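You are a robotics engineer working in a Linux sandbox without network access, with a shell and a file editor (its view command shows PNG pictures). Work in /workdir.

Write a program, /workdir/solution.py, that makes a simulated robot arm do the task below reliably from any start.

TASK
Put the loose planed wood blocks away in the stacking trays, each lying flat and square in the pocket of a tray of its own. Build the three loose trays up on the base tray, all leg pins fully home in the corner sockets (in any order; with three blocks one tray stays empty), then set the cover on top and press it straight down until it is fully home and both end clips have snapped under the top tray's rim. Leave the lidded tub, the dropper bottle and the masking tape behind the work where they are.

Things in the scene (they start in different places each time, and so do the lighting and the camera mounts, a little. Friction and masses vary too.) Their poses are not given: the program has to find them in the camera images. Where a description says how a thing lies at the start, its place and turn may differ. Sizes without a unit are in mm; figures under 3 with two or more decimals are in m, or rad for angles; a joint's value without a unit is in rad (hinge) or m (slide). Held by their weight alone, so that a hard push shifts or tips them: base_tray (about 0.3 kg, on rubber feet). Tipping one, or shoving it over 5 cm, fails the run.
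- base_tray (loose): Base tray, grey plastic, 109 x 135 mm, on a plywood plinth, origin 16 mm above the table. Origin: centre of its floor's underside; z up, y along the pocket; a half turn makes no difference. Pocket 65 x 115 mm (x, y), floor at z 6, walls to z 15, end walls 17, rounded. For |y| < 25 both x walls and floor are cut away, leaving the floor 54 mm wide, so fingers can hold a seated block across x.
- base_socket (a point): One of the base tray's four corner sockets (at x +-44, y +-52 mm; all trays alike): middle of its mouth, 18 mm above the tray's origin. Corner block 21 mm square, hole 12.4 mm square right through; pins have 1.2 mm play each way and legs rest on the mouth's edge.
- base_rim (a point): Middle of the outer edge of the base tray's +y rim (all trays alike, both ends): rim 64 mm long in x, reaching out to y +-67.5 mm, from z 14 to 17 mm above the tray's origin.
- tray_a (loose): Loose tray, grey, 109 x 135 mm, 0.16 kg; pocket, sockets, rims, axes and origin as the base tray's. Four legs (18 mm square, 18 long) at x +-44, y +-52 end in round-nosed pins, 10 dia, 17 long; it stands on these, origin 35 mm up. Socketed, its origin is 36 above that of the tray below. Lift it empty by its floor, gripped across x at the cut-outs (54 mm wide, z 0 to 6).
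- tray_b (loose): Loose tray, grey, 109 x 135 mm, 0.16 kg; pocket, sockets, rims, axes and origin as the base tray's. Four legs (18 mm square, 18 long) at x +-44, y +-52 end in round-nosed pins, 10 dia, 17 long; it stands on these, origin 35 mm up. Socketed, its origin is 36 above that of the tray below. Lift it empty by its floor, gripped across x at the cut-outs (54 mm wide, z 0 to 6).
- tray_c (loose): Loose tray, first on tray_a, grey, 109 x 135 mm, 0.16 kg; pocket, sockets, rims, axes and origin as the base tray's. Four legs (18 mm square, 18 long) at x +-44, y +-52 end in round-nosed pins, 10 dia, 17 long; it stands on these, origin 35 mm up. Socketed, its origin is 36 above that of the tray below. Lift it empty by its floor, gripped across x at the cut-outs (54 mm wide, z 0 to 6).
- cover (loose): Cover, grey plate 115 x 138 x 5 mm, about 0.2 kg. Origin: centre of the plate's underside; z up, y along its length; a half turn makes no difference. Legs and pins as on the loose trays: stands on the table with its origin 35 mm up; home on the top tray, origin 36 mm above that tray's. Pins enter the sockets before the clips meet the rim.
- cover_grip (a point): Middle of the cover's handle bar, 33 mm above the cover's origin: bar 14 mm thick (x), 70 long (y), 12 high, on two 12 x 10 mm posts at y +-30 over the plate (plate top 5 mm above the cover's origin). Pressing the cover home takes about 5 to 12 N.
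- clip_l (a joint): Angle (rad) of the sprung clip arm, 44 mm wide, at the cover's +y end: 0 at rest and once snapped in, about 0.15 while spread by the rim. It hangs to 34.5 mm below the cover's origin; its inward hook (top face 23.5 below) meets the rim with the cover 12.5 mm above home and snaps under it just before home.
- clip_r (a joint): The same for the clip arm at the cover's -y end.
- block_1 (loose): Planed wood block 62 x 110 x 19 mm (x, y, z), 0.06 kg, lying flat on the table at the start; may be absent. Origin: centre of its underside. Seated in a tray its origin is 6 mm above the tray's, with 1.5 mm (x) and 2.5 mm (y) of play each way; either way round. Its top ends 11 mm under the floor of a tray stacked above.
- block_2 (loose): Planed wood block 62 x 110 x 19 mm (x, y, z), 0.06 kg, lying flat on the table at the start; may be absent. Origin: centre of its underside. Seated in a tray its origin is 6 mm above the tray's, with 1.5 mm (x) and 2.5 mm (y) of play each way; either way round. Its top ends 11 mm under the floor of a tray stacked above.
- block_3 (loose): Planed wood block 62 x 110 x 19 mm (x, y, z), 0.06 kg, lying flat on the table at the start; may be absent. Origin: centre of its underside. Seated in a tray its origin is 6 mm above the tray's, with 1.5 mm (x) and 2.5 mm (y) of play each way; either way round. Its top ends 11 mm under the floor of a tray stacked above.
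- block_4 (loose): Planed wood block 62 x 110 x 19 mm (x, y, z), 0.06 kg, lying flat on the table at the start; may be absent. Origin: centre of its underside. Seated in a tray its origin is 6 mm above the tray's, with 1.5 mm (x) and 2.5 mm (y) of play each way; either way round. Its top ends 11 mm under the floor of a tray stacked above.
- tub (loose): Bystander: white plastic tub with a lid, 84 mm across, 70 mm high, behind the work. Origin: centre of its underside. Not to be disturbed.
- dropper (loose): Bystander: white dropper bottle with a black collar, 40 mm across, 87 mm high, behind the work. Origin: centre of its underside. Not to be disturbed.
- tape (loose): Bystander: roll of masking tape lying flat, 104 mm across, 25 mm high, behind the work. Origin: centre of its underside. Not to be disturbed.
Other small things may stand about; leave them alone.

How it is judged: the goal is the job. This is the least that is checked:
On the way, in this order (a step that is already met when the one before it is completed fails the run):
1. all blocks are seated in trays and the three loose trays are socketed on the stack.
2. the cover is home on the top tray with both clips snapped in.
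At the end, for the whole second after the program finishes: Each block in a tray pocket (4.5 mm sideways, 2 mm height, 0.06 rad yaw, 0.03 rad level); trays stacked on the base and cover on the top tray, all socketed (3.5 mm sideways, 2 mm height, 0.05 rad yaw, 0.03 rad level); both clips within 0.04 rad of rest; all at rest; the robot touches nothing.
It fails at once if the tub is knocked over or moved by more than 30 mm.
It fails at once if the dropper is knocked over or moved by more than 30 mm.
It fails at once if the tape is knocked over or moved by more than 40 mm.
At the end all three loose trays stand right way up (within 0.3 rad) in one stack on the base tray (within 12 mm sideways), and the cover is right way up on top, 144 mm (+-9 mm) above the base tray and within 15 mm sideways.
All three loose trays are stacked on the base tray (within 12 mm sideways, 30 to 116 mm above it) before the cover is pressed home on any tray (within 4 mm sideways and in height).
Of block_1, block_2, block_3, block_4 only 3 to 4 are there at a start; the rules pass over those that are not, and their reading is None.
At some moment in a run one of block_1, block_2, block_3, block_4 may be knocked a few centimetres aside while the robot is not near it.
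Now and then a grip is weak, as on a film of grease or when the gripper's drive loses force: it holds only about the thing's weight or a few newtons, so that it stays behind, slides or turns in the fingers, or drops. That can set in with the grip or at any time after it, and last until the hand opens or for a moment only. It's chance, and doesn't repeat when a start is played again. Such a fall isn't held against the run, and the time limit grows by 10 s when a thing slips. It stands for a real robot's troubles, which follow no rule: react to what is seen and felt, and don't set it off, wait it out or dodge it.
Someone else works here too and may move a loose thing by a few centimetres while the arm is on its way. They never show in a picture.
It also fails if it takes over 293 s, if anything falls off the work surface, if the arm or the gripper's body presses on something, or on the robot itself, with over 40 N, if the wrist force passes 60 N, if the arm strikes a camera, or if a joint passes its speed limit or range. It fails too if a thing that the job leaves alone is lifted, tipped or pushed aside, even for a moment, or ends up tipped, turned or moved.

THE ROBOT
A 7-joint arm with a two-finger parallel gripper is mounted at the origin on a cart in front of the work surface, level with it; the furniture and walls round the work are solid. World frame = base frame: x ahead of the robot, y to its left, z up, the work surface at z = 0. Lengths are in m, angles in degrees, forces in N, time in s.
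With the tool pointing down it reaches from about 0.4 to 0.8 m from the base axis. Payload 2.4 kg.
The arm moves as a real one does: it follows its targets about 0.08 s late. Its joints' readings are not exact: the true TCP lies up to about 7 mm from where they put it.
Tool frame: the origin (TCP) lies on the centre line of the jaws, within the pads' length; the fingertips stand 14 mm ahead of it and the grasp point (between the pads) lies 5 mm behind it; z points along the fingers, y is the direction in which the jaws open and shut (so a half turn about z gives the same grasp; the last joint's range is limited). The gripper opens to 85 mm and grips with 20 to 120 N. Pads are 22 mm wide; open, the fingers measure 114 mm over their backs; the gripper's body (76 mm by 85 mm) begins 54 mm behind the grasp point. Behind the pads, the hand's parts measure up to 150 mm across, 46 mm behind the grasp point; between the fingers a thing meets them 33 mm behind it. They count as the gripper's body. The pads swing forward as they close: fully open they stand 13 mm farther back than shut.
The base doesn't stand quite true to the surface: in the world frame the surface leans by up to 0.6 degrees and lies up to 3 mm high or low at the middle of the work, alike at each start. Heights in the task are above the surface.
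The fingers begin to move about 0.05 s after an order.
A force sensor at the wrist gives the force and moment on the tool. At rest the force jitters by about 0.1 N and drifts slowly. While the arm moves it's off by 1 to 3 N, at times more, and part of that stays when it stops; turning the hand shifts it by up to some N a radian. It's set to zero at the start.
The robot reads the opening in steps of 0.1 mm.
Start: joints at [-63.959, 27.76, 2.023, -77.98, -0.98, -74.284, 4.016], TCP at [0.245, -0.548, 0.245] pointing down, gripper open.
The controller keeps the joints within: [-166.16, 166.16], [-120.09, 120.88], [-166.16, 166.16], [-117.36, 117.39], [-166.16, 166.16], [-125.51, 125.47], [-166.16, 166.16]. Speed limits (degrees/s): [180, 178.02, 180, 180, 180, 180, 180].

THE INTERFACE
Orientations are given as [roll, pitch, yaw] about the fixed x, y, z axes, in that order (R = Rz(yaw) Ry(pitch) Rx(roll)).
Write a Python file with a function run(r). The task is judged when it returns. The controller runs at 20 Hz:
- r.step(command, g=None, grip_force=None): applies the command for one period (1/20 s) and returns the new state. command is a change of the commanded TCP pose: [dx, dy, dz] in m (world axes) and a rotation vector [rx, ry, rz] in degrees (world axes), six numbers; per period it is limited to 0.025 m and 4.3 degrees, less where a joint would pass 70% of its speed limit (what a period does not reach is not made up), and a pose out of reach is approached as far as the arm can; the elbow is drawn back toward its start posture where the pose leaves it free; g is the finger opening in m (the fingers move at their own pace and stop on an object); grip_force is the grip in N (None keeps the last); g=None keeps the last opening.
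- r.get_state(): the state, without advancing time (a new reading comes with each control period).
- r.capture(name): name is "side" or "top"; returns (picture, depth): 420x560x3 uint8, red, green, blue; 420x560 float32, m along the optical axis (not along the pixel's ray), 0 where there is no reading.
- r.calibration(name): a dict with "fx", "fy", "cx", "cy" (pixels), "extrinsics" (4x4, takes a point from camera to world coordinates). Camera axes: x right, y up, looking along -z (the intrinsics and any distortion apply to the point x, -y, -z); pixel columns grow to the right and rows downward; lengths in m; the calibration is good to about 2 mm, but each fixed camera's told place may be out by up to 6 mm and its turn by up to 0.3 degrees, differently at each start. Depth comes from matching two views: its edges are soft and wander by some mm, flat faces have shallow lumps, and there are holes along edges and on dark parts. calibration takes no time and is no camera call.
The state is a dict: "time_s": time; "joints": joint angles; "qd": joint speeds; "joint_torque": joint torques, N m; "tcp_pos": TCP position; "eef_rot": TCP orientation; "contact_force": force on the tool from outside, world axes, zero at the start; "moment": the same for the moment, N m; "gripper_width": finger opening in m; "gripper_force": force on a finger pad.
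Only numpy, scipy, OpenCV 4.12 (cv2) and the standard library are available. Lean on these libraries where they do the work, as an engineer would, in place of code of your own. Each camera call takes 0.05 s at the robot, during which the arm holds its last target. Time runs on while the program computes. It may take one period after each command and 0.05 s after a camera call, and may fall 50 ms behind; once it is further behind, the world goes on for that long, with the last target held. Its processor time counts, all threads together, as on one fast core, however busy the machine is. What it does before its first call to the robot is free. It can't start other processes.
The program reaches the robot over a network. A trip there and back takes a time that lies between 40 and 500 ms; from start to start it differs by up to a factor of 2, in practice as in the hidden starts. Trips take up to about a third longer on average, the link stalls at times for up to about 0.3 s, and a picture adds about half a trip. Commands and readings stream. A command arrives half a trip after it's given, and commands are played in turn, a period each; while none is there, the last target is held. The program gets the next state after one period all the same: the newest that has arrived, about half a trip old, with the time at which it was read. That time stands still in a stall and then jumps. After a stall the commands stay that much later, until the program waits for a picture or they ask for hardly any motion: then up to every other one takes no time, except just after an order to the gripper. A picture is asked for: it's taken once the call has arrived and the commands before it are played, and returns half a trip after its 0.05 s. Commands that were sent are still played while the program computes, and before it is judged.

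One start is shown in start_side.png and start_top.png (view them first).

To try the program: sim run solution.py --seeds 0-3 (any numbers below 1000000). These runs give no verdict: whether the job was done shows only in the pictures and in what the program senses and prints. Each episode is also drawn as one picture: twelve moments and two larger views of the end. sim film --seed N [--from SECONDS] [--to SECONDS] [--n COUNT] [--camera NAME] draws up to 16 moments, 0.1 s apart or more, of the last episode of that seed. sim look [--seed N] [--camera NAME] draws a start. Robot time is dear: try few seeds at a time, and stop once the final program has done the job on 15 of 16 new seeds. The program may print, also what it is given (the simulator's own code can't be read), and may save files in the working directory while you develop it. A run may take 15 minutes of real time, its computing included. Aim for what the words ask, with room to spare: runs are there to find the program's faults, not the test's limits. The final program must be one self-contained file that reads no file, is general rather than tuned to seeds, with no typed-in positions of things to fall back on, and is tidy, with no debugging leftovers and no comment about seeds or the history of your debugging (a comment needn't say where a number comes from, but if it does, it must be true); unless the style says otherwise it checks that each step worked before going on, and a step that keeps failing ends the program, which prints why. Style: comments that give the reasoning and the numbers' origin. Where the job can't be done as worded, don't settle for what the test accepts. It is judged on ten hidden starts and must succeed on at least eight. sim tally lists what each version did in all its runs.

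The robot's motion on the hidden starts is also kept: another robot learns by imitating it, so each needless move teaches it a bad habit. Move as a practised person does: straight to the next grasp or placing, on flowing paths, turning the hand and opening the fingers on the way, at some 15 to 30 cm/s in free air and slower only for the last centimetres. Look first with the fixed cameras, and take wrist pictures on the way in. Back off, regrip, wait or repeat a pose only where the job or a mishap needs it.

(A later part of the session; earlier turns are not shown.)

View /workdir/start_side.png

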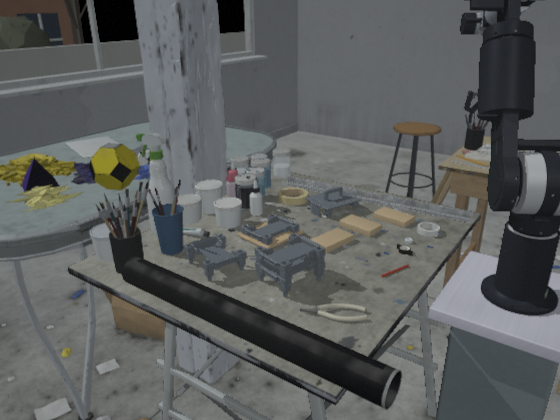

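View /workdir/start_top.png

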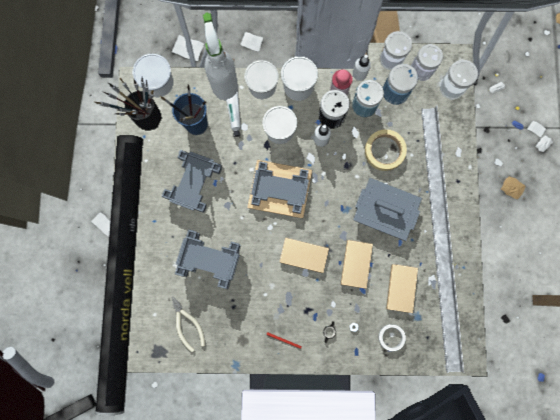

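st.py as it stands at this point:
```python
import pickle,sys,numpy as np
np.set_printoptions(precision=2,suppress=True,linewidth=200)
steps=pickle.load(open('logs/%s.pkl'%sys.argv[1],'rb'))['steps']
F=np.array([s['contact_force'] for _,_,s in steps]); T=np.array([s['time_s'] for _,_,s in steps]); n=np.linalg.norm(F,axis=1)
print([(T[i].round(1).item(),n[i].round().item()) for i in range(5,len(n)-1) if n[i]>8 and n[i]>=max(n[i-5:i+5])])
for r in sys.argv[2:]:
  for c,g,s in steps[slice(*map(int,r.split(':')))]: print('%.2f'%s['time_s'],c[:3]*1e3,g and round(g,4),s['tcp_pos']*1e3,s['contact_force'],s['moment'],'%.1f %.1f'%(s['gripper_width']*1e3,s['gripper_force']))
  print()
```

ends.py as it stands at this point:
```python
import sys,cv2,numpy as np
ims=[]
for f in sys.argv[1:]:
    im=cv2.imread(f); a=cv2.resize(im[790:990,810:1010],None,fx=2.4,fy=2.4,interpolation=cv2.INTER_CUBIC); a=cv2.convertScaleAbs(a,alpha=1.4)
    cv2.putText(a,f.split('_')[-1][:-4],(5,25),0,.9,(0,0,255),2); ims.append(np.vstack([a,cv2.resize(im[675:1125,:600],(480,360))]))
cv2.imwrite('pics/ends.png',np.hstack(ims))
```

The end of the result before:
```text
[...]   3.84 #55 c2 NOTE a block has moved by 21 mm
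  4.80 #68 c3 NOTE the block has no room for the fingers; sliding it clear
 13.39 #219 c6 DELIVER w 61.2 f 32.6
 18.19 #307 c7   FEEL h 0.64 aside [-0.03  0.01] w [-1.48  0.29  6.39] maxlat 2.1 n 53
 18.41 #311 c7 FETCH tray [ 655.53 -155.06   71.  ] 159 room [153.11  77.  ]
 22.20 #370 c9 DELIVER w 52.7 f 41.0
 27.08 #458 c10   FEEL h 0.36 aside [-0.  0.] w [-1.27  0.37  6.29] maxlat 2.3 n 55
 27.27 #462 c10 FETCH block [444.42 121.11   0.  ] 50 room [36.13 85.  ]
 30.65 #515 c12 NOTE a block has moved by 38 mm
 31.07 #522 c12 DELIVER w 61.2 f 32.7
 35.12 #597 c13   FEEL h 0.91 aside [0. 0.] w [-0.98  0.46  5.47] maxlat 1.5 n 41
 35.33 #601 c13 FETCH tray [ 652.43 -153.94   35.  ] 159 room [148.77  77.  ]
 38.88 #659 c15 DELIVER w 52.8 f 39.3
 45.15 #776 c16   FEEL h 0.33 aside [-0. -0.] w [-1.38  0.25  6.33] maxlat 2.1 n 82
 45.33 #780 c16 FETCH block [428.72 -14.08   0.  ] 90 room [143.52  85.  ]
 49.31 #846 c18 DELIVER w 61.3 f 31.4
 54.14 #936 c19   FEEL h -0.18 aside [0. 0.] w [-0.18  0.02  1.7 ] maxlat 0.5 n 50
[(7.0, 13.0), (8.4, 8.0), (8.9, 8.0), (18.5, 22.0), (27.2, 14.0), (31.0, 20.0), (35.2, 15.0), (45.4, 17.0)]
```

```bash
cd /workdir && awk '$1>36.9 && $1<45' logs/35969_3957.txt | sed -E 's/ err \[[^]]*\]//'| cut -c1-220; python3 st.py 35969_3957 672:706 | cut -c1-130;  awk '$1<11' logs/35969_3957.txt | sed -E 's/ err \[[^]]*\]//'| cut -c1-220
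```

```text
 37.02 #618 c14 DELIVER w 52.8 f 40.0
 39.08 #652 c15   sight 0.95 [(33, 0), (56, 0), (70, 3)] dhand [-0.45  1.12  0.02] doubt 0.8 dload [-0.39  1.66 -1.54 -1.56 -1.9   0.48] inhand [ 0.27 -0.01  2.3  -1.27  0.37 -0.21] 60ms
 39.08 #652 c15   sight 0.93 [(34, 0), (56, 0), (76, 5)] dhand [0.09 0.2  0.09] doubt 0.8 dload [ 0.22  1.22 -3.12  1.91  4.75  2.38] inhand [ 0.75  0.    3.95  5.16  2.63 -0.81] 52ms
 39.08 #652 c15    refine side base d [-0.09 -0.25 -0.12  0.    0.    8.31] score 0.99 n 73  15ms
 39.08 #652 c15    refine side block d [0.67 0.08 0.72 0.   0.   1.34] score 0.92 n 11  8ms
 41.52 #701 c15   FEEL h 3.18 aside [-0.65  0.9 ] w [-1.67  1.27  6.41] maxlat 2.9 n 49
 42.09 #705 c16    refine side tray d [-0.07 -0.06  0.39  0.    0.   -6.13] score 0.98 n 61  16ms
 42.09 #705 c16 FETCH block [ 433.54 -236.02    0.  ] 101 room [26.17 85.  ]
 44.58 #747 c17   sight 0.99 [(31, 0), (42, 0)] dhand [ 0.04  0.   -0.34] doubt 0.8  20ms
 44.58 #747 c17    refine side block d [ 3.1   0.59  0.    0.    0.   -4.97] score 0.02 n 53  8ms
 44.58 #747 c17    refine side block d [ -2.55   3.34   0.     0.     0.   130.76] score 0.99 n 70  7ms
 44.58 #747 c17 NOTE a block has moved by 54 mm
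 44.58 #747 c17    refine side tray d [ 0.07 -0.3   0.72  0.    0.   -6.71] score 0.99 n 69  12ms
[(7.1, 22.0), (10.9, 18.0), (13.7, 16.0), (24.3, 15.0), (28.2, 20.0), (33.3, 20.0), (41.7, 15.0), (48.2, 22.0), (49.9, 8.0), (49.9
40.14 [-0.08  0.05 -0.65] None [677.4  -19.93 111.89] [-2.93  1.68 -0.02] [0.3  0.49 0.07] 52.4 46.8
40.18 [-0.07  0.05 -0.55] None [677.55 -20.04 111.5 ] [-2.67  1.78 -1.03] [0.29 0.44 0.05] 52.4 46.8
40.23 [-0.06  0.05 -0.32] None [677.68 -20.17 110.97] [-2.65  1.73 -1.44] [0.31 0.37 0.03] 52.4 46.8
40.27 [-0.06  0.05 -0.5 ] None [677.72 -20.23 110.56] [-2.51  1.93 -1.31] [0.32 0.37 0.03] 52.4 46.7
40.33 [-0.06  0.05 -0.42] None [677.82 -20.29 109.97] [-2.41  1.75 -1.48] [0.31 0.4  0.01] 52.4 46.7
40.38 [-0.05  0.05 -0.58] None [677.92 -20.35 109.47] [-2.53  1.77 -1.22] [0.31 0.42 0.01] 52.4 46.7
40.44 [-0.06  0.05 -0.51] None [677.99 -20.43 108.86] [-2.53  1.78 -1.23] [0.32 0.36 0.02] 52.4 46.7
40.49 [-0.06  0.05 -0.61] None [677.94 -20.41 108.32] [-1.8   1.46 -1.5 ] [0.33 0.23 0.03] 52.4 46.7
40.53 [-0.03  0.03 -0.53] None [677.91 -20.39 107.93] [-1.75  1.61 -1.52] [0.29 0.19 0.01] 52.4 46.7
40.57 [-0.03  0.04 -0.39] None [677.89 -20.38 107.63] [-1.42  1.66 -1.73] [0.28 0.15 0.03] 52.4 46.7
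40.64 [-0.02  0.04 -0.28] None [677.84 -20.35 106.95] [-0.85  1.54 -1.78] [0.24 0.04 0.01] 52.4 46.7
40.67 [-0.    0.03 -0.65] None [677.82 -20.34 106.61] [-0.71  1.43 -1.87] [ 0.26 -0.    0.01] 52.4 46.7
40.73 [-0.    0.03 -0.36] None [677.73 -20.31 106.05] [-0.44  1.34 -1.76] [ 0.26 -0.03  0.02] 52.4 46.7
40.77 [ 0.    0.02 -0.57] None [677.57 -20.27 105.43] [-0.69  1.2  -1.6 ] [ 0.26 -0.02  0.01] 52.4 46.7
40.84 [-0.    0.02 -0.63] None [677.34 -20.22 104.65] [-0.63  1.29 -1.8 ] [ 0.27 -0.01  0.02] 52.4 46.7
40.89 [ 0.    0.02 -0.65] None [677.2  -20.19 104.2 ] [-0.73  1.46 -1.62] [ 0.23 -0.02  0.02] 52.4 46.7
40.94 [-0.    0.03 -0.58] None [677.16 -20.16 103.79] [-0.51  1.33 -1.62] [ 0.24 -0.01  0.03] 52.4 46.7
40.98 [ 0.    0.02 -0.41] None [677.13 -20.15 103.4 ] [-0.54  1.53 -1.64] [ 0.23 -0.02  0.02] 52.4 46.7
41.04 [ 0.    0.03 -0.39] None [677.09 -20.13 102.84] [-0.74  1.46 -1.8 ] [0.23 0.   0.01] 52.4 46.7
41.09 [-0.    0.03 -0.56] None [677.08 -20.11 102.27] [-0.76  1.42 -1.82] [ 0.21 -0.01  0.  ] 52.4 46.7
41.12 [-0.    0.03 -0.56] None [677.07 -20.1  101.86] [-0.76  1.28 -1.98] [ 0.22 -0.01  0.  ] 52.4 46.7
41.17 [-0.    0.02 -0.41] None [677.04 -20.08 101.19] [-0.64  1.1  -1.69] [0.2  0.   0.01] 52.4 46.7
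41.22 [ 0.    0.01 -0.65] None [676.99 -20.06 100.66] [-0.8   1.17 -1.7 ] [ 0.21 -0.03  0.01] 52.4 46.7
41.27 [-0.    0.02 -0.32] None [676.93 -20.04 100.05] [-0.76  1.   -1.8 ] [ 0.18  0.   -0.01] 52.4 46.7
41.34 [-0.    0.01 -0.33] None [676.95 -20.02  99.5 ] [-0.81  1.07 -1.84] [0.17 0.01 0.02] 52.4 46.7
41.39 [-0.    0.01 -0.33] None [676.99 -20.01  99.03] [-0.71  1.2  -1.6 ] [ 0.17 -0.01  0.02] 52.4 46.7
41.42 [-0.    0.02 -0.32] None [677.02 -19.94  98.77] [-1.65  1.04  1.65] [0.11 0.01 0.01] 52.4 47.1
41.47 [-0.02  0.02 -0.33] None [677.03 -19.95  98.68] [-2.33  1.43  4.28] [ 0.21  0.07 -0.  ] 52.4 47.3
41.52 [0.   0.   3.55] None [677.15 -19.96  98.62] [-2.74  1.55  6.23] [0.2  0.14 0.01] 52.4 47.4
41.59 [0. 0. 0.] 0.07 [677.19 -19.97  98.57] [-3.39  1.79  9.67] [0.28 0.32 0.01] 52.4 47.8
41.64 [0. 0. 0.] 0.07 [677.19 -19.97  98.55] [-3.75  1.69 11.38] [0.31 0.41 0.03] 52.4 47.9
41.67 [0. 0. 0.] 0.07 [677.19 -19.97  98.53] [-4.13  1.8  12.59] [ 0.31  0.47 -0.  ] 52.4 48.1
41.72 [0. 0. 0.] 0.07 [677.2  -19.98  98.52] [-4.47  1.82 14.02] [0.35 0.55 0.01] 52.4 48.2
42.17 [0.   0.   0.23] None [676.69 -20.07  99.12] [-0.75  0.05 -0.06] [0.   0.02 0.01] 70.0 0.0

  0.60 #0 c1 start lean [ 0.    0.   -0.58 -7.12  4.49  0.  ] {'top': np.float32(0.18015413), 'side': np.float32(0.13120817)} 7
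  0.60 #0 c1 FETCH block [441.32 -97.66   0.  ] 126 room [48.69 85.  ]
  3.92 #54 c2   sight 0.97 [(30, 2), (55, 0)] dhand [-2.45 -2.63 -0.2 ] doubt 4.5  32ms
  3.92 #54 c2    refine side block d [ -0.52   0.79   0.     0.     0.   -25.42] score 0.99 n 79  8ms
  6.58 #100 c3    refine top base d [ 0.56  3.06  0.    0.    0.   20.96] score 0.29 n 145  15ms
  6.58 #100 c3    refine top base d [1.41 1.82 0.   0.   0.   0.69] score 0.93 n 211  28ms
  6.58 #100 c3 NOTE a base has moved by 17 mm
  6.58 #100 c3    refine top cover d [-0.08  0.06  0.    0.    0.    0.  ] score 0.98 n 171  16ms
  6.58 #100 c3    refine top tray d [-0.01 -0.32  0.    0.    0.   -0.31] score 0.99 n 121  23ms
  6.58 #100 c3    refine top tray d [-0.06  0.17  0.    0.    0.   -0.07] score 0.99 n 223  20ms
  6.58 #100 c3    refine top block d [-0.17  0.01  0.    0.    0.   -0.72] score 0.99 n 120  15ms
  6.58 #100 c3    refine top block d [ 0.14 -0.25  0.    0.    0.    5.34] score 0.99 n 112  19ms
  7.39 #107 c4   sight 0.99 [(28, 5), (55, 0), (67, 0)] dhand [ 0.78 -1.39 -0.5 ] doubt 4.3 dload [ 0.86 -1.34  0.04  0.54 -0.29  0.92] inhand [-0.4  -0.   -0.96 -0.79 -1.04 -0.08] 87ms
  7.39 #107 c4   sight 0.99 [(28, 5), (55, 0), (68, 0)] dhand [ 0.59 -0.97 -0.3 ] doubt 4.3 dload [ 0.64 -0.96  0.19  7.26 -0.12  1.38] inhand [-0.35 -0.   -0.92 -7.16 -4.84 -0.12] 83ms
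  7.39 #107 c4 DELIVER w 61.5 f 28.9
  9.56 #141 c5   sight 0.98 [(29, 2), (54, 0), (48, 0)] dhand [-0.93  0.26 -1.21] doubt 1.5 dload [-0.91  0.47 -1.31 -0.37 -0.31  3.64] inhand [-0.63 -0.   -0.87 -0.51 -1.29 -0.33] 27ms
  9.56 #141 c5   sight 0.98 [(28, 3), (54, 0), (48, 0)] dhand [-0.52 -0.22 -1.15] doubt 1.5 dload [ -0.52  -0.17  -1.5  -10.1   -0.43   2.13] inhand [-0.45  0.   -0.61  1.13  9.47 -0.28] 28ms
  9.56 #141 c5    refine side base d [ 0.08 -0.12 -0.2   0.    0.   -3.06] score 0.99 n 93  20ms
 10.92 #168 c5   FEEL h 10.00 aside [-0.03  0.01] w [-5.03  1.36 17.44] maxlat 5.6 n 27
 10.92 #168 c5 NOTE the block caught 10 mm above home
```

```bash
cd /workdir && awk 'length>120{print FILENAME": "FNR}' solution.py; sed -n '/^def find_clutter/,/^def register/p' solution.py; md5sum solution.py; for b in 300-303 304-307; do sim run solution.py --seeds $b > logs/fin_$b.out 2>&1; grep -v drawn logs/fin_$b.out | sed 's/peaks ([^)]*)//'; python3 ends.py $(grep -o '/workdir/pics/film_[0-9_]*.png' logs/fin_$b.out); cp pics/ends.png pics/ends_$b.png; done
```

View /workdir/pics/ends_300-303.png

View /workdir/pics/ends_304-307.png

```text
def find_clutter(top, things):
    """Points on whatever else is on the table, to be kept clear of."""
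    heights, cloud = height_map(top), top.cloud()
    own = np.zeros(heights.shape, np.uint8)
    for thing in things:
        for part in SHAPES[thing.kind] + [PLINTH] * (thing.kind == "base"):
            cv2.fillConvexPoly(own, np.rint(top.polygon(apply(thing.T, part))).astype(np.int32), 1)
    clear_by = cv2.distanceTransform(1 - own, cv2.DIST_L2, 3)
    # Depth has lumps of some 5 mm, spills over edges and all but misses thin walls. So low things are told by their
    # hue, and from the paint spots on the table (some 15 pixels long) by their length.
    tint = np.abs(top.hue)
    unlike = tint > np.clip(0.62 * cv2.dilate(tint, np.ones((3, 3), np.uint8)), 0.04, 0.08)
    unlike &= (clear_by > 2.5) & (heights > -0.014) & (heights < 0.03)
    _, labels, stats, _ = cv2.connectedComponentsWithStats(unlike.astype(np.uint8), connectivity=4)
    low = unlike & (stats[:, 2:4].max(1) > 21)[labels]
    tall = (heights >= 0.014) & (heights < 0.3) & (clear_by > 8)
    cloud[..., 2] = np.maximum(heights, 0.014)
    points = cloud[::2, ::2][((low | tall) & (top.depth > 0))[::2, ::2]]
    return points[((points[:, :2] > (0.25, -0.5)) & (points[:, :2] < (0.9, 0.55))).all(1)]


def register(views, things):
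d00f30ff8c7689188bbf279c019af9c9  solution.py
seed 300: ran (84.99 s, 0.28 s of it while the program computed)
  : {'wrist_N': 31.66, 'joint_speed': 0.42}; upsets: ['block_1 was moved 15 mm at 3.2 s']
  printed:
    6.5 s: a block has moved by 15 mm
    25.7 s: the block slipped out of the fingers
    Done: the blocks are in their trays, the trays stacked and the cover pressed home.
seed 301: ran (77.43 s, 0.28 s of it while the program computed)
  : {'wrist_N': 30.7, 'joint_speed': 0.51}; upsets: ['block_1 was moved 23 mm at 2.2 s']
  printed:
    5.9 s: a block has moved by 23 mm
    70.6 s: the cover caught 15 mm above home
    Done: the blocks are in their trays, the trays stacked and the cover pressed home.
seed 302: ran (85.86 s, 0.22 s of it while the program computed)
  : {'wrist_N': 28.36, 'joint_speed': 0.48}; upsets: ['block_1 was moved 35 mm at 2.7 s']
  printed:
    4.1 s: a block has moved by 35 mm
    54.3 s: the tray slipped out of the fingers
    Done: the blocks are in their trays, the trays stacked and the cover pressed home.
seed 303: ran (82.3 s, 0.23 s of it while the program computed)
  : {'wrist_N': 29.73, 'joint_speed': 0.52}; upsets: ['block_4 knocked at 52.5 s']
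  printed:
    7.7 s: the block slipped out of the fingers
    Done: the blocks are in their trays, the trays stacked and the cover pressed home.
4 run
seed 304: ran (72.11 s, 0.22 s of it while the program computed)
  : {'wrist_N': 28.59, 'joint_speed': 0.55}
  printed:
    Done: the blocks are in their trays, the trays stacked and the cover pressed home.
seed 305: ran (87.78 s, 0.26 s of it while the program computed)
  : {'wrist_N': 29.58, 'joint_speed': 0.5}; upsets: ['block_1 was moved 32 mm at 2.9 s', 'block_2 knocked at 15.2 s']
  printed:
    7.0 s: a block has moved by 32 mm
    17.7 s: the tray slipped out of the fingers
    Done: the blocks are in their trays, the trays stacked and the cover pressed home.
seed 306: ran (70.69 s, 0.3 s of it while the program computed)
  : {'wrist_N': 31.65, 'joint_speed': 0.52}; upsets: ['block_1 was moved 31 mm at 2.9 s']
  printed:
    6.4 s: a block has moved by 31 mm
    Done: the blocks are in their trays, the trays stacked and the cover pressed home.
seed 307: ran (84.66 s, 0.31 s of it while the program computed)
  : {'wrist_N': 31.41, 'joint_speed': 0.53}
  printed:
    Done: the blocks are in their trays, the trays stacked and the cover pressed home.
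4 run
```

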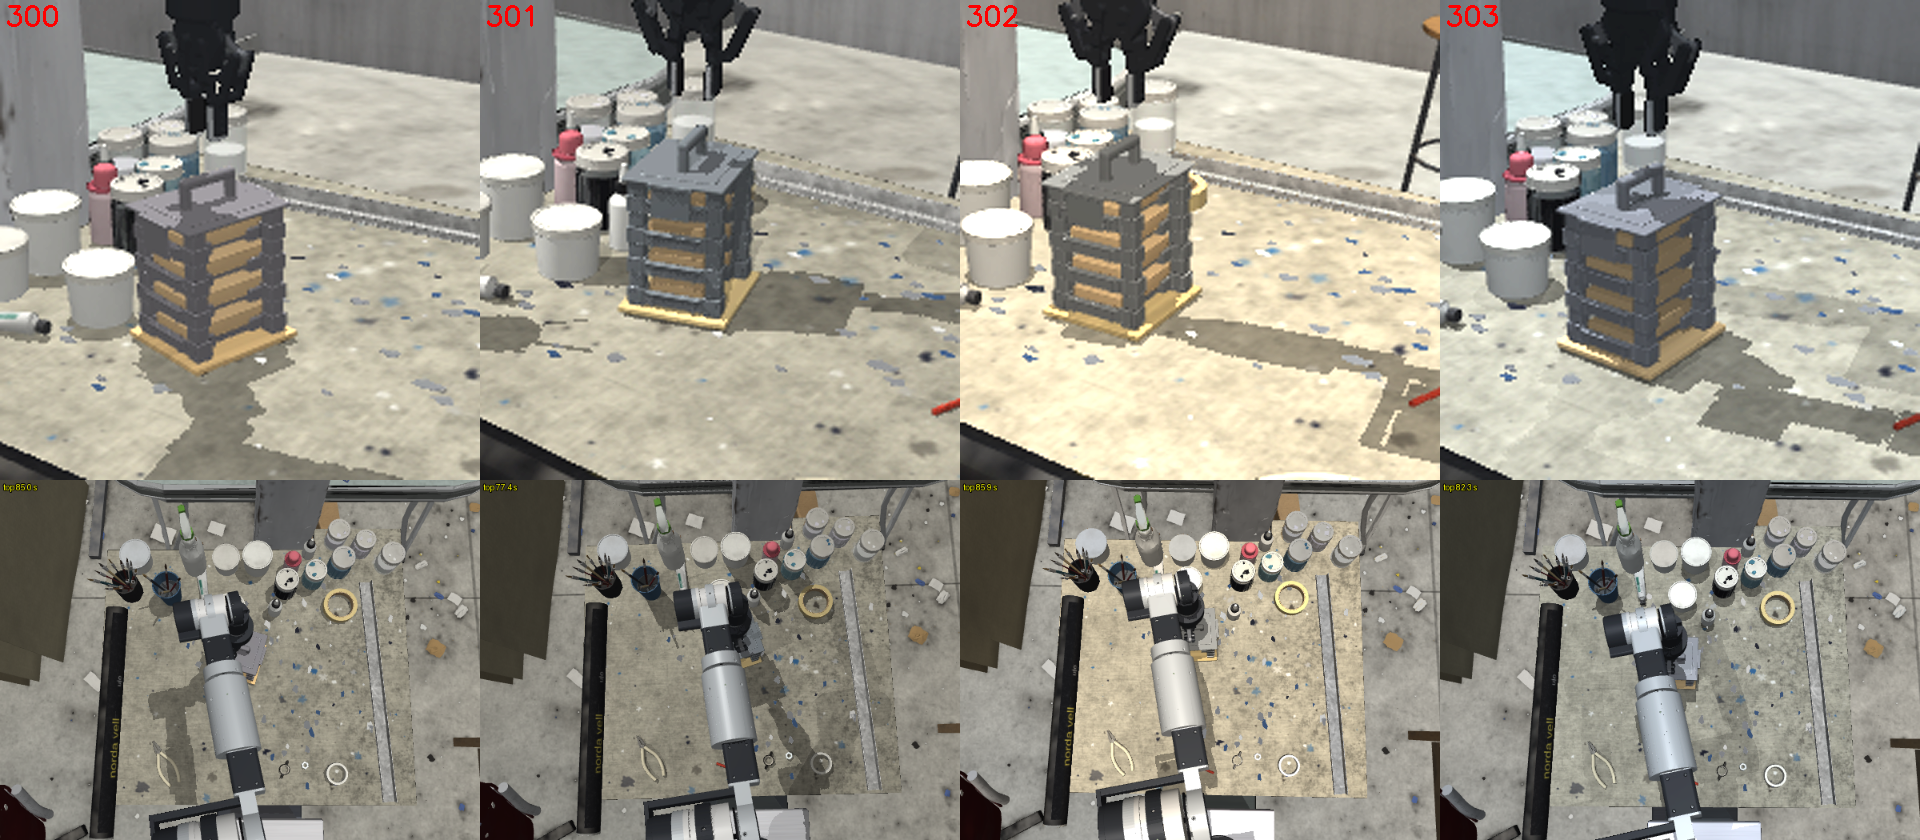

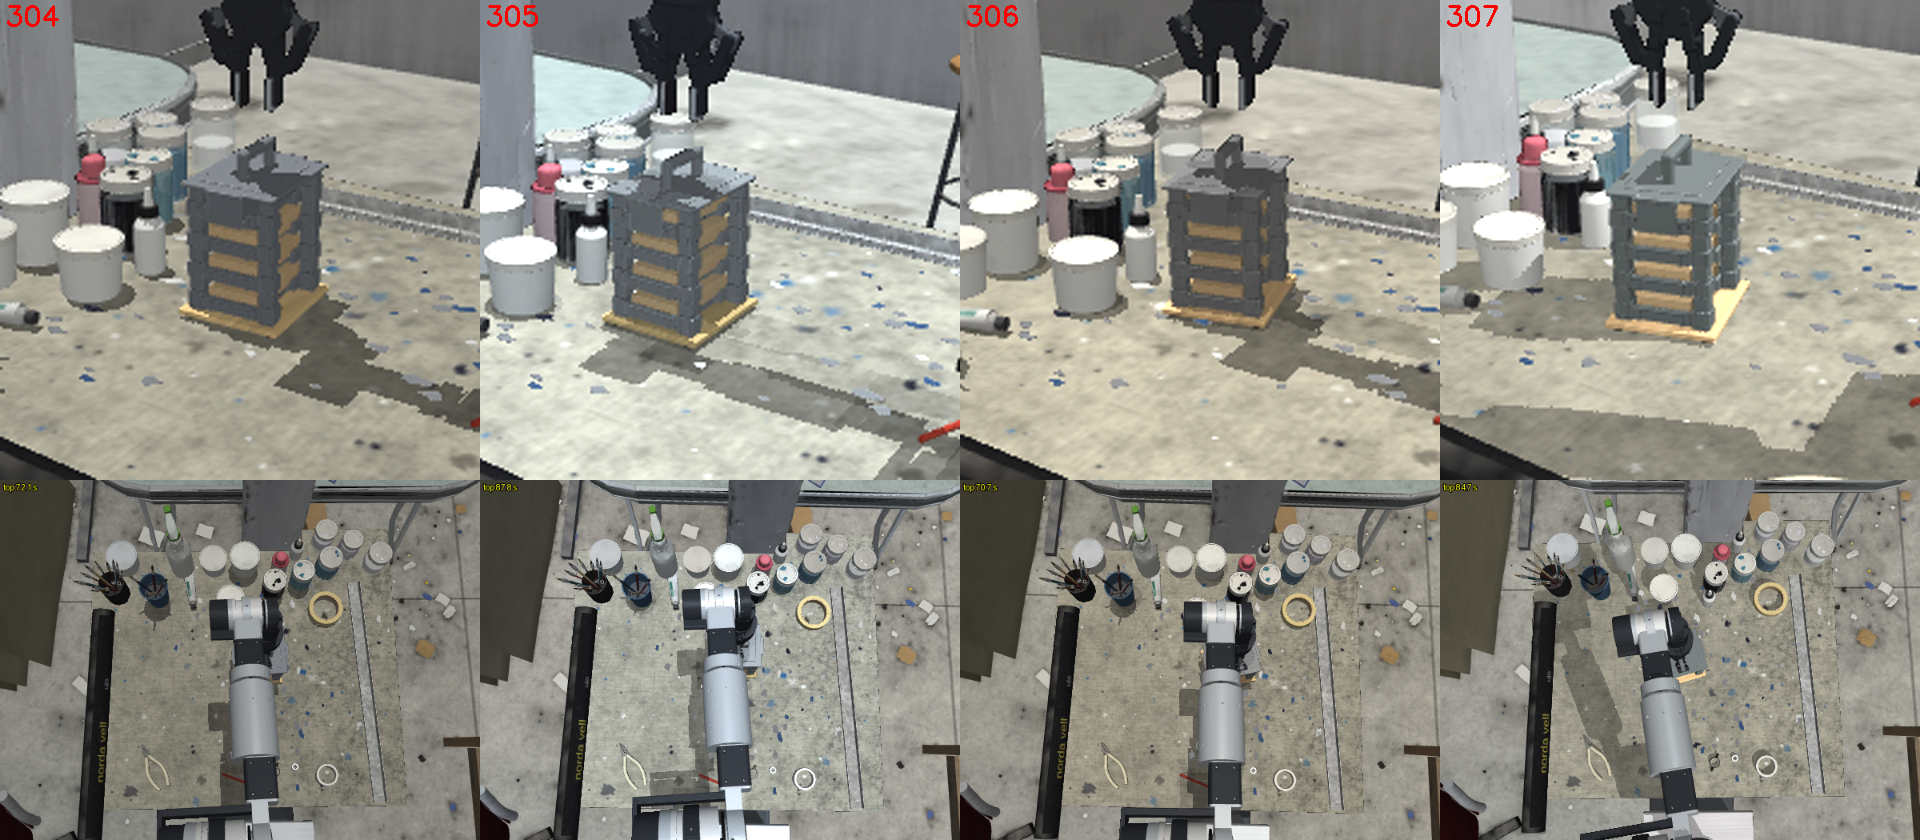

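```bash
cd /workdir && for b in 308-311 312-315; do sim run solution.py --seeds $b > logs/fin_$b.out 2>&1; grep -v drawn logs/fin_$b.out | sed 's/peaks ([^)]*)//'; python3 ends.py $(grep -o '/workdir/pics/film_[0-9_]*.png' logs/fin_$b.out); cp pics/ends.png pics/ends_$b.png; done; sim tally | tail -7; md5sum solution.py
```

View /workdir/pics/ends_308-311.png

View /workdir/pics/ends_312-315.png

```text
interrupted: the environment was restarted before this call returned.
```

```text
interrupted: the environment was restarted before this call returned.
```

```text
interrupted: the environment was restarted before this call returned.
```

Call bash:
```json
{"restart": true}
```

```bash
cd /workdir && md5sum solution.py; python3 -c "import ast;ast.parse(open('solution.py').read());print('parses')"; grep -n -i -E "seed|debug|pickle|open\(" solution.py; ls -la logs/fin_* pics/ends_*; for f in logs/fin_308-311.out logs/fin_312-315.out; do echo "== $f"; cat $f; done; ls pics | grep -E "_3(08|09|1[0-5])\.png"; pgrep -af "sim run"; timeout 30 sim tally | tail -8
```

```text
d00f30ff8c7689188bbf279c019af9c9  solution.py
parses
-rw-r--r-- 1 agent agent    1826 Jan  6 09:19 logs/fin_300-303.out
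-rw-r--r-- 1 agent agent    1589 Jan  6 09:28 logs/fin_304-307.out
-rw-r--r-- 1 agent agent     391 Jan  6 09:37 logs/fin_308-311.out
-rw-r--r-- 1 agent agent 2418319 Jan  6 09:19 pics/ends_300-303.png
-rw-r--r-- 1 agent agent 2383327 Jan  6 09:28 pics/ends_304-307.png
== logs/fin_308-311.out
seed 308: ran (83.19 s, 0.2 s of it while the program computed)
  peaks (forces smoothed over 0.04 s; joint_speed as a share of its limit): {'wrist_N': 29.07, 'joint_speed': 0.57}; upsets: ['block_1 was moved 21 mm at 2.7 s', 'block_2 knocked at 41.3 s']
  printed:
    7.4 s: a block has moved by 21 mm
    Done: the blocks are in their trays, the trays stacked and the cover pressed home.
== logs/fin_312-315.out
version 10, per.py: 24 runs, on seeds 100-123; peak wrist force 0 N, highest fall 0 mm, largest shift of a thing to be left alone 0 mm
version 11, dev.py: 4 runs, on seeds 103,116,120-121; peak wrist force 31 N, highest fall 0 mm, largest shift of a thing to be left alone 0 mm
version 12, dev.py: 5 runs, on seeds 102,106,115,120,207; peak wrist force 48 N, highest fall 0 mm, largest shift of a thing to be left alone 0 mm
version 13, solution.py: 8 runs, on seeds 200-207; peak wrist force 44 N, highest fall 6 mm, largest shift of a thing to be left alone 0 mm
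version 14, deva.py: 1 runs, on seeds 207; peak wrist force 20 N, highest fall 0 mm, largest shift of a thing to be left alone 0 mm
version 15, devp.py: 1 runs, on seeds 207; peak wrist force 27 N, highest fall 0 mm, largest shift of a thing to be left alone 0 mm
version 16, deva.py: 2 runs, on seeds 203,207; peak wrist force 22 N, highest fall 0 mm, largest shift of a thing to be left alone 0 mm
version 17, solution.py as it stands: 12 runs, on seeds 300-311; peak wrist force 32 N, highest fall 4 mm, largest shift of a thing to be left alone 0 mm
cat: logs/fin_312-315.out: No such file or directory
```

```bash
cd /workdir && (timeout 40 sim film --seed 308 --from 82 --n 2 --camera side > logs/f308.out 2>&1 &) ; timeout -k 5 690 sim run solution.py --seeds 312-315 > logs/fin_312-315.out 2>&1; echo rc $?; sed 's/peaks ([^)]*)//' logs/fin_312-315.out; cat logs/f308.out; F=$(grep -o '/workdir/pics/film_[0-9_]*.png' logs/fin_312-315.out); [ -n "$F" ] && python3 ends.py $F && cp pics/ends.png pics/ends_312-315.png; P=$(grep -o '/workdir/pics/[a-z0-9_]*.png' logs/f308.out); [ -n "$P" ] && cp $P pics/end308.png; timeout 15 sim tally | tail -1; md5sum solution.py
```

View /workdir/pics/ends_312-315.png

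View /workdir/pics/end308.png

```text
rc 0
seed 312: ran (78.26 s, 0.15 s of it while the program computed)
  : {'wrist_N': 30.44, 'joint_speed': 0.5}; upsets: ['base_tray was moved 31 mm at 3.3 s', 'block_2 knocked at 22.8 s']
  printed:
    7.0 s: a base has moved by 31 mm
    50.8 s: the block has no room for the fingers; sliding it clear
    Done: the blocks are in their trays, the trays stacked and the cover pressed home.
seed 313: ran (95.95 s, 0.23 s of it while the program computed)
  : {'wrist_N': 24.33, 'joint_speed': 0.55}; upsets: ['base_tray was moved 16 mm at 3.2 s', 'block_4 knocked at 44.2 s']
  printed:
    6.8 s: a base has moved by 16 mm
    33.0 s: the tray slipped out of the fingers
    82.0 s: the cover met no solid stop
    Done: the blocks are in their trays, the trays stacked and the cover pressed home.
seed 314: ran (71.13 s, 0.1 s of it while the program computed)
  : {'wrist_N': 32.13, 'joint_speed': 0.44}; upsets: ['block_1 was moved 18 mm at 2.5 s', 'block_2 knocked at 40.9 s']
  printed:
    6.6 s: a block has moved by 18 mm
    Done: the blocks are in their trays, the trays stacked and the cover pressed home.
seed 315: ran (88.68 s, 0.12 s of it while the program computed)
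  : {'wrist_N': 26.95, 'joint_speed': 0.52}; upsets: ['block_3 knocked at 52.1 s']
  printed:
    15.4 s: the tray slipped out of the fingers
    28.2 s: a tray has moved by 6 mm
    55.6 s: the tray slipped out of the fingers
    Done: the blocks are in their trays, the trays stacked and the cover pressed home.
seed 312 drawn, picture: /workdir/pics/film_113_312.png
seed 313 drawn, picture: /workdir/pics/film_113_313.png
seed 314 drawn, picture: /workdir/pics/film_113_314.png
seed 315 drawn, picture: /workdir/pics/film_113_315.png
4 run
picture: /workdir/pics/part_1_308.png
version 17, solution.py as it stands: 16 runs, on seeds 300-315; peak wrist force 32 N, highest fall 4 mm, largest shift of a thing to be left alone 0 mm
d00f30ff8c7689188bbf279c019af9c9  solution.py
```

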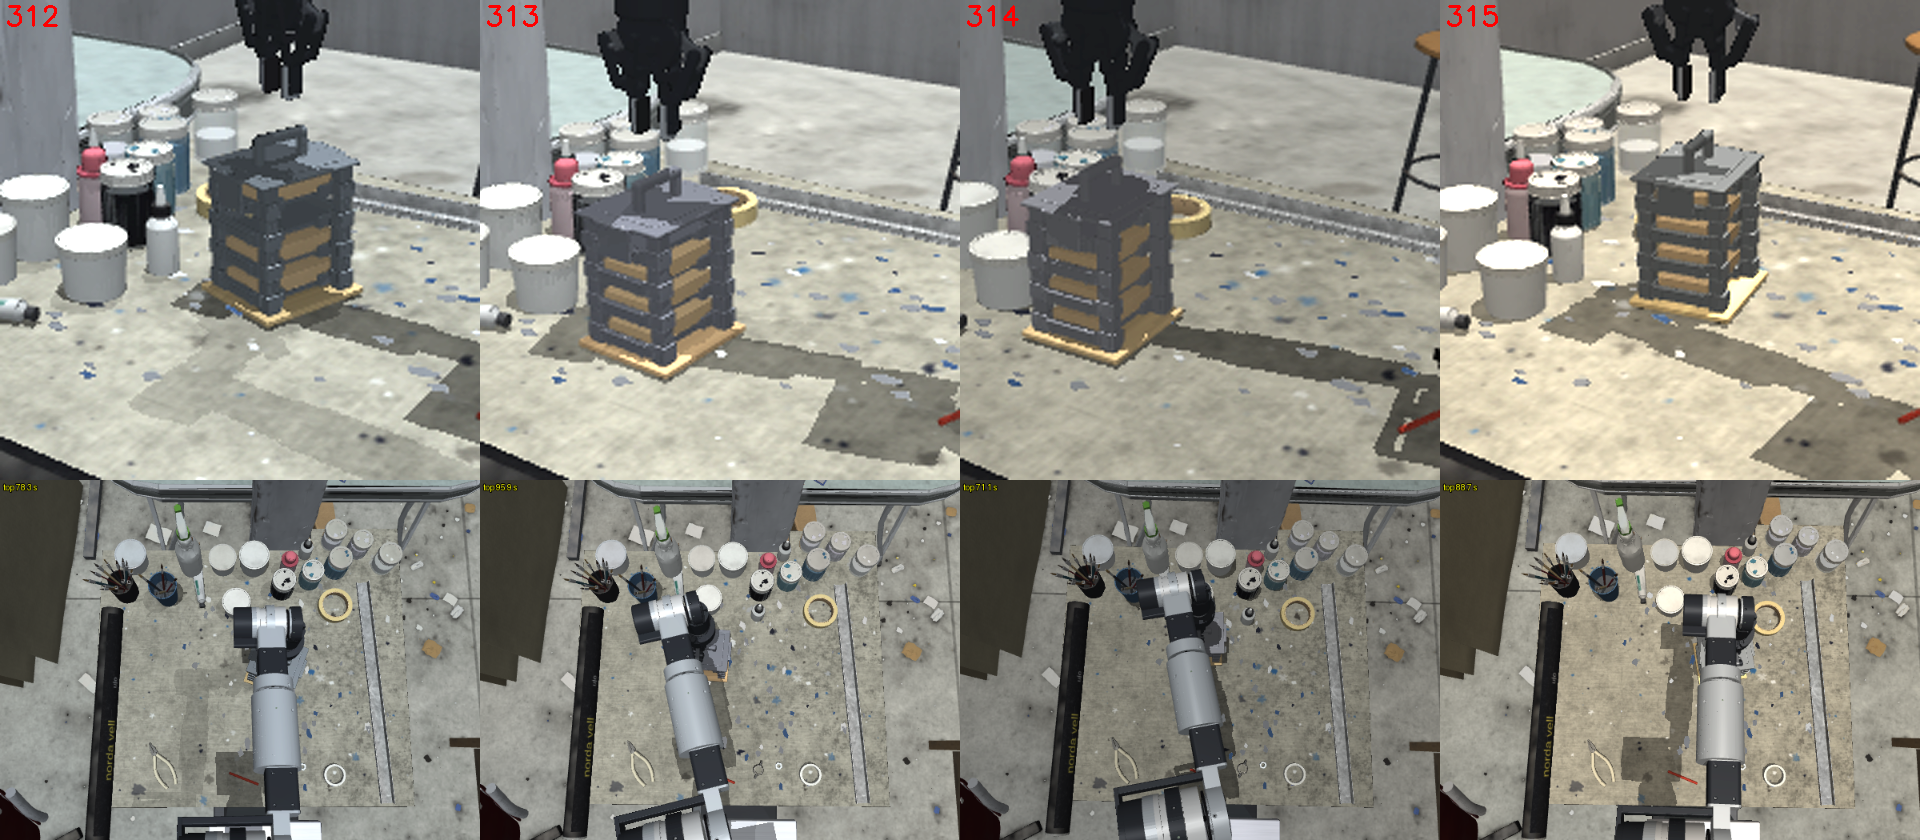

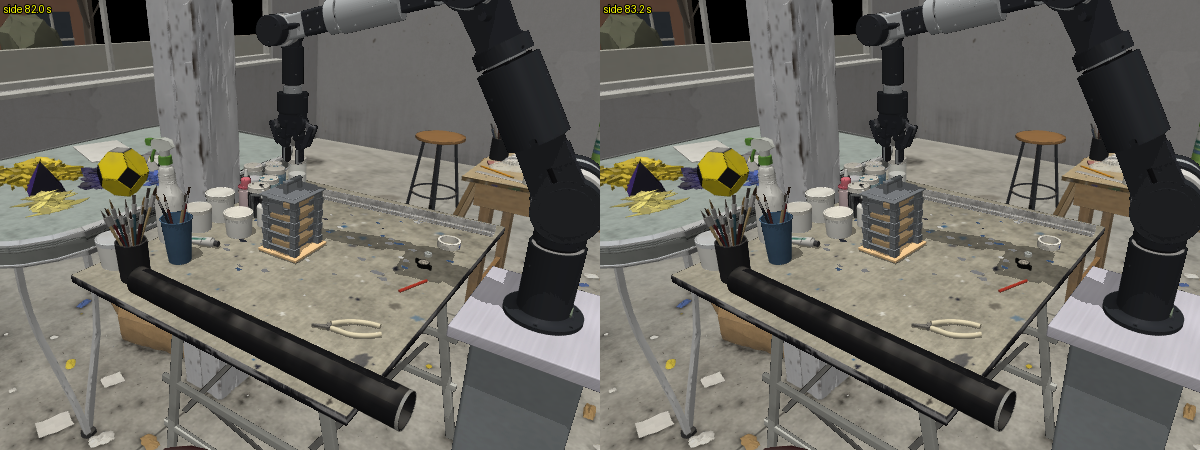

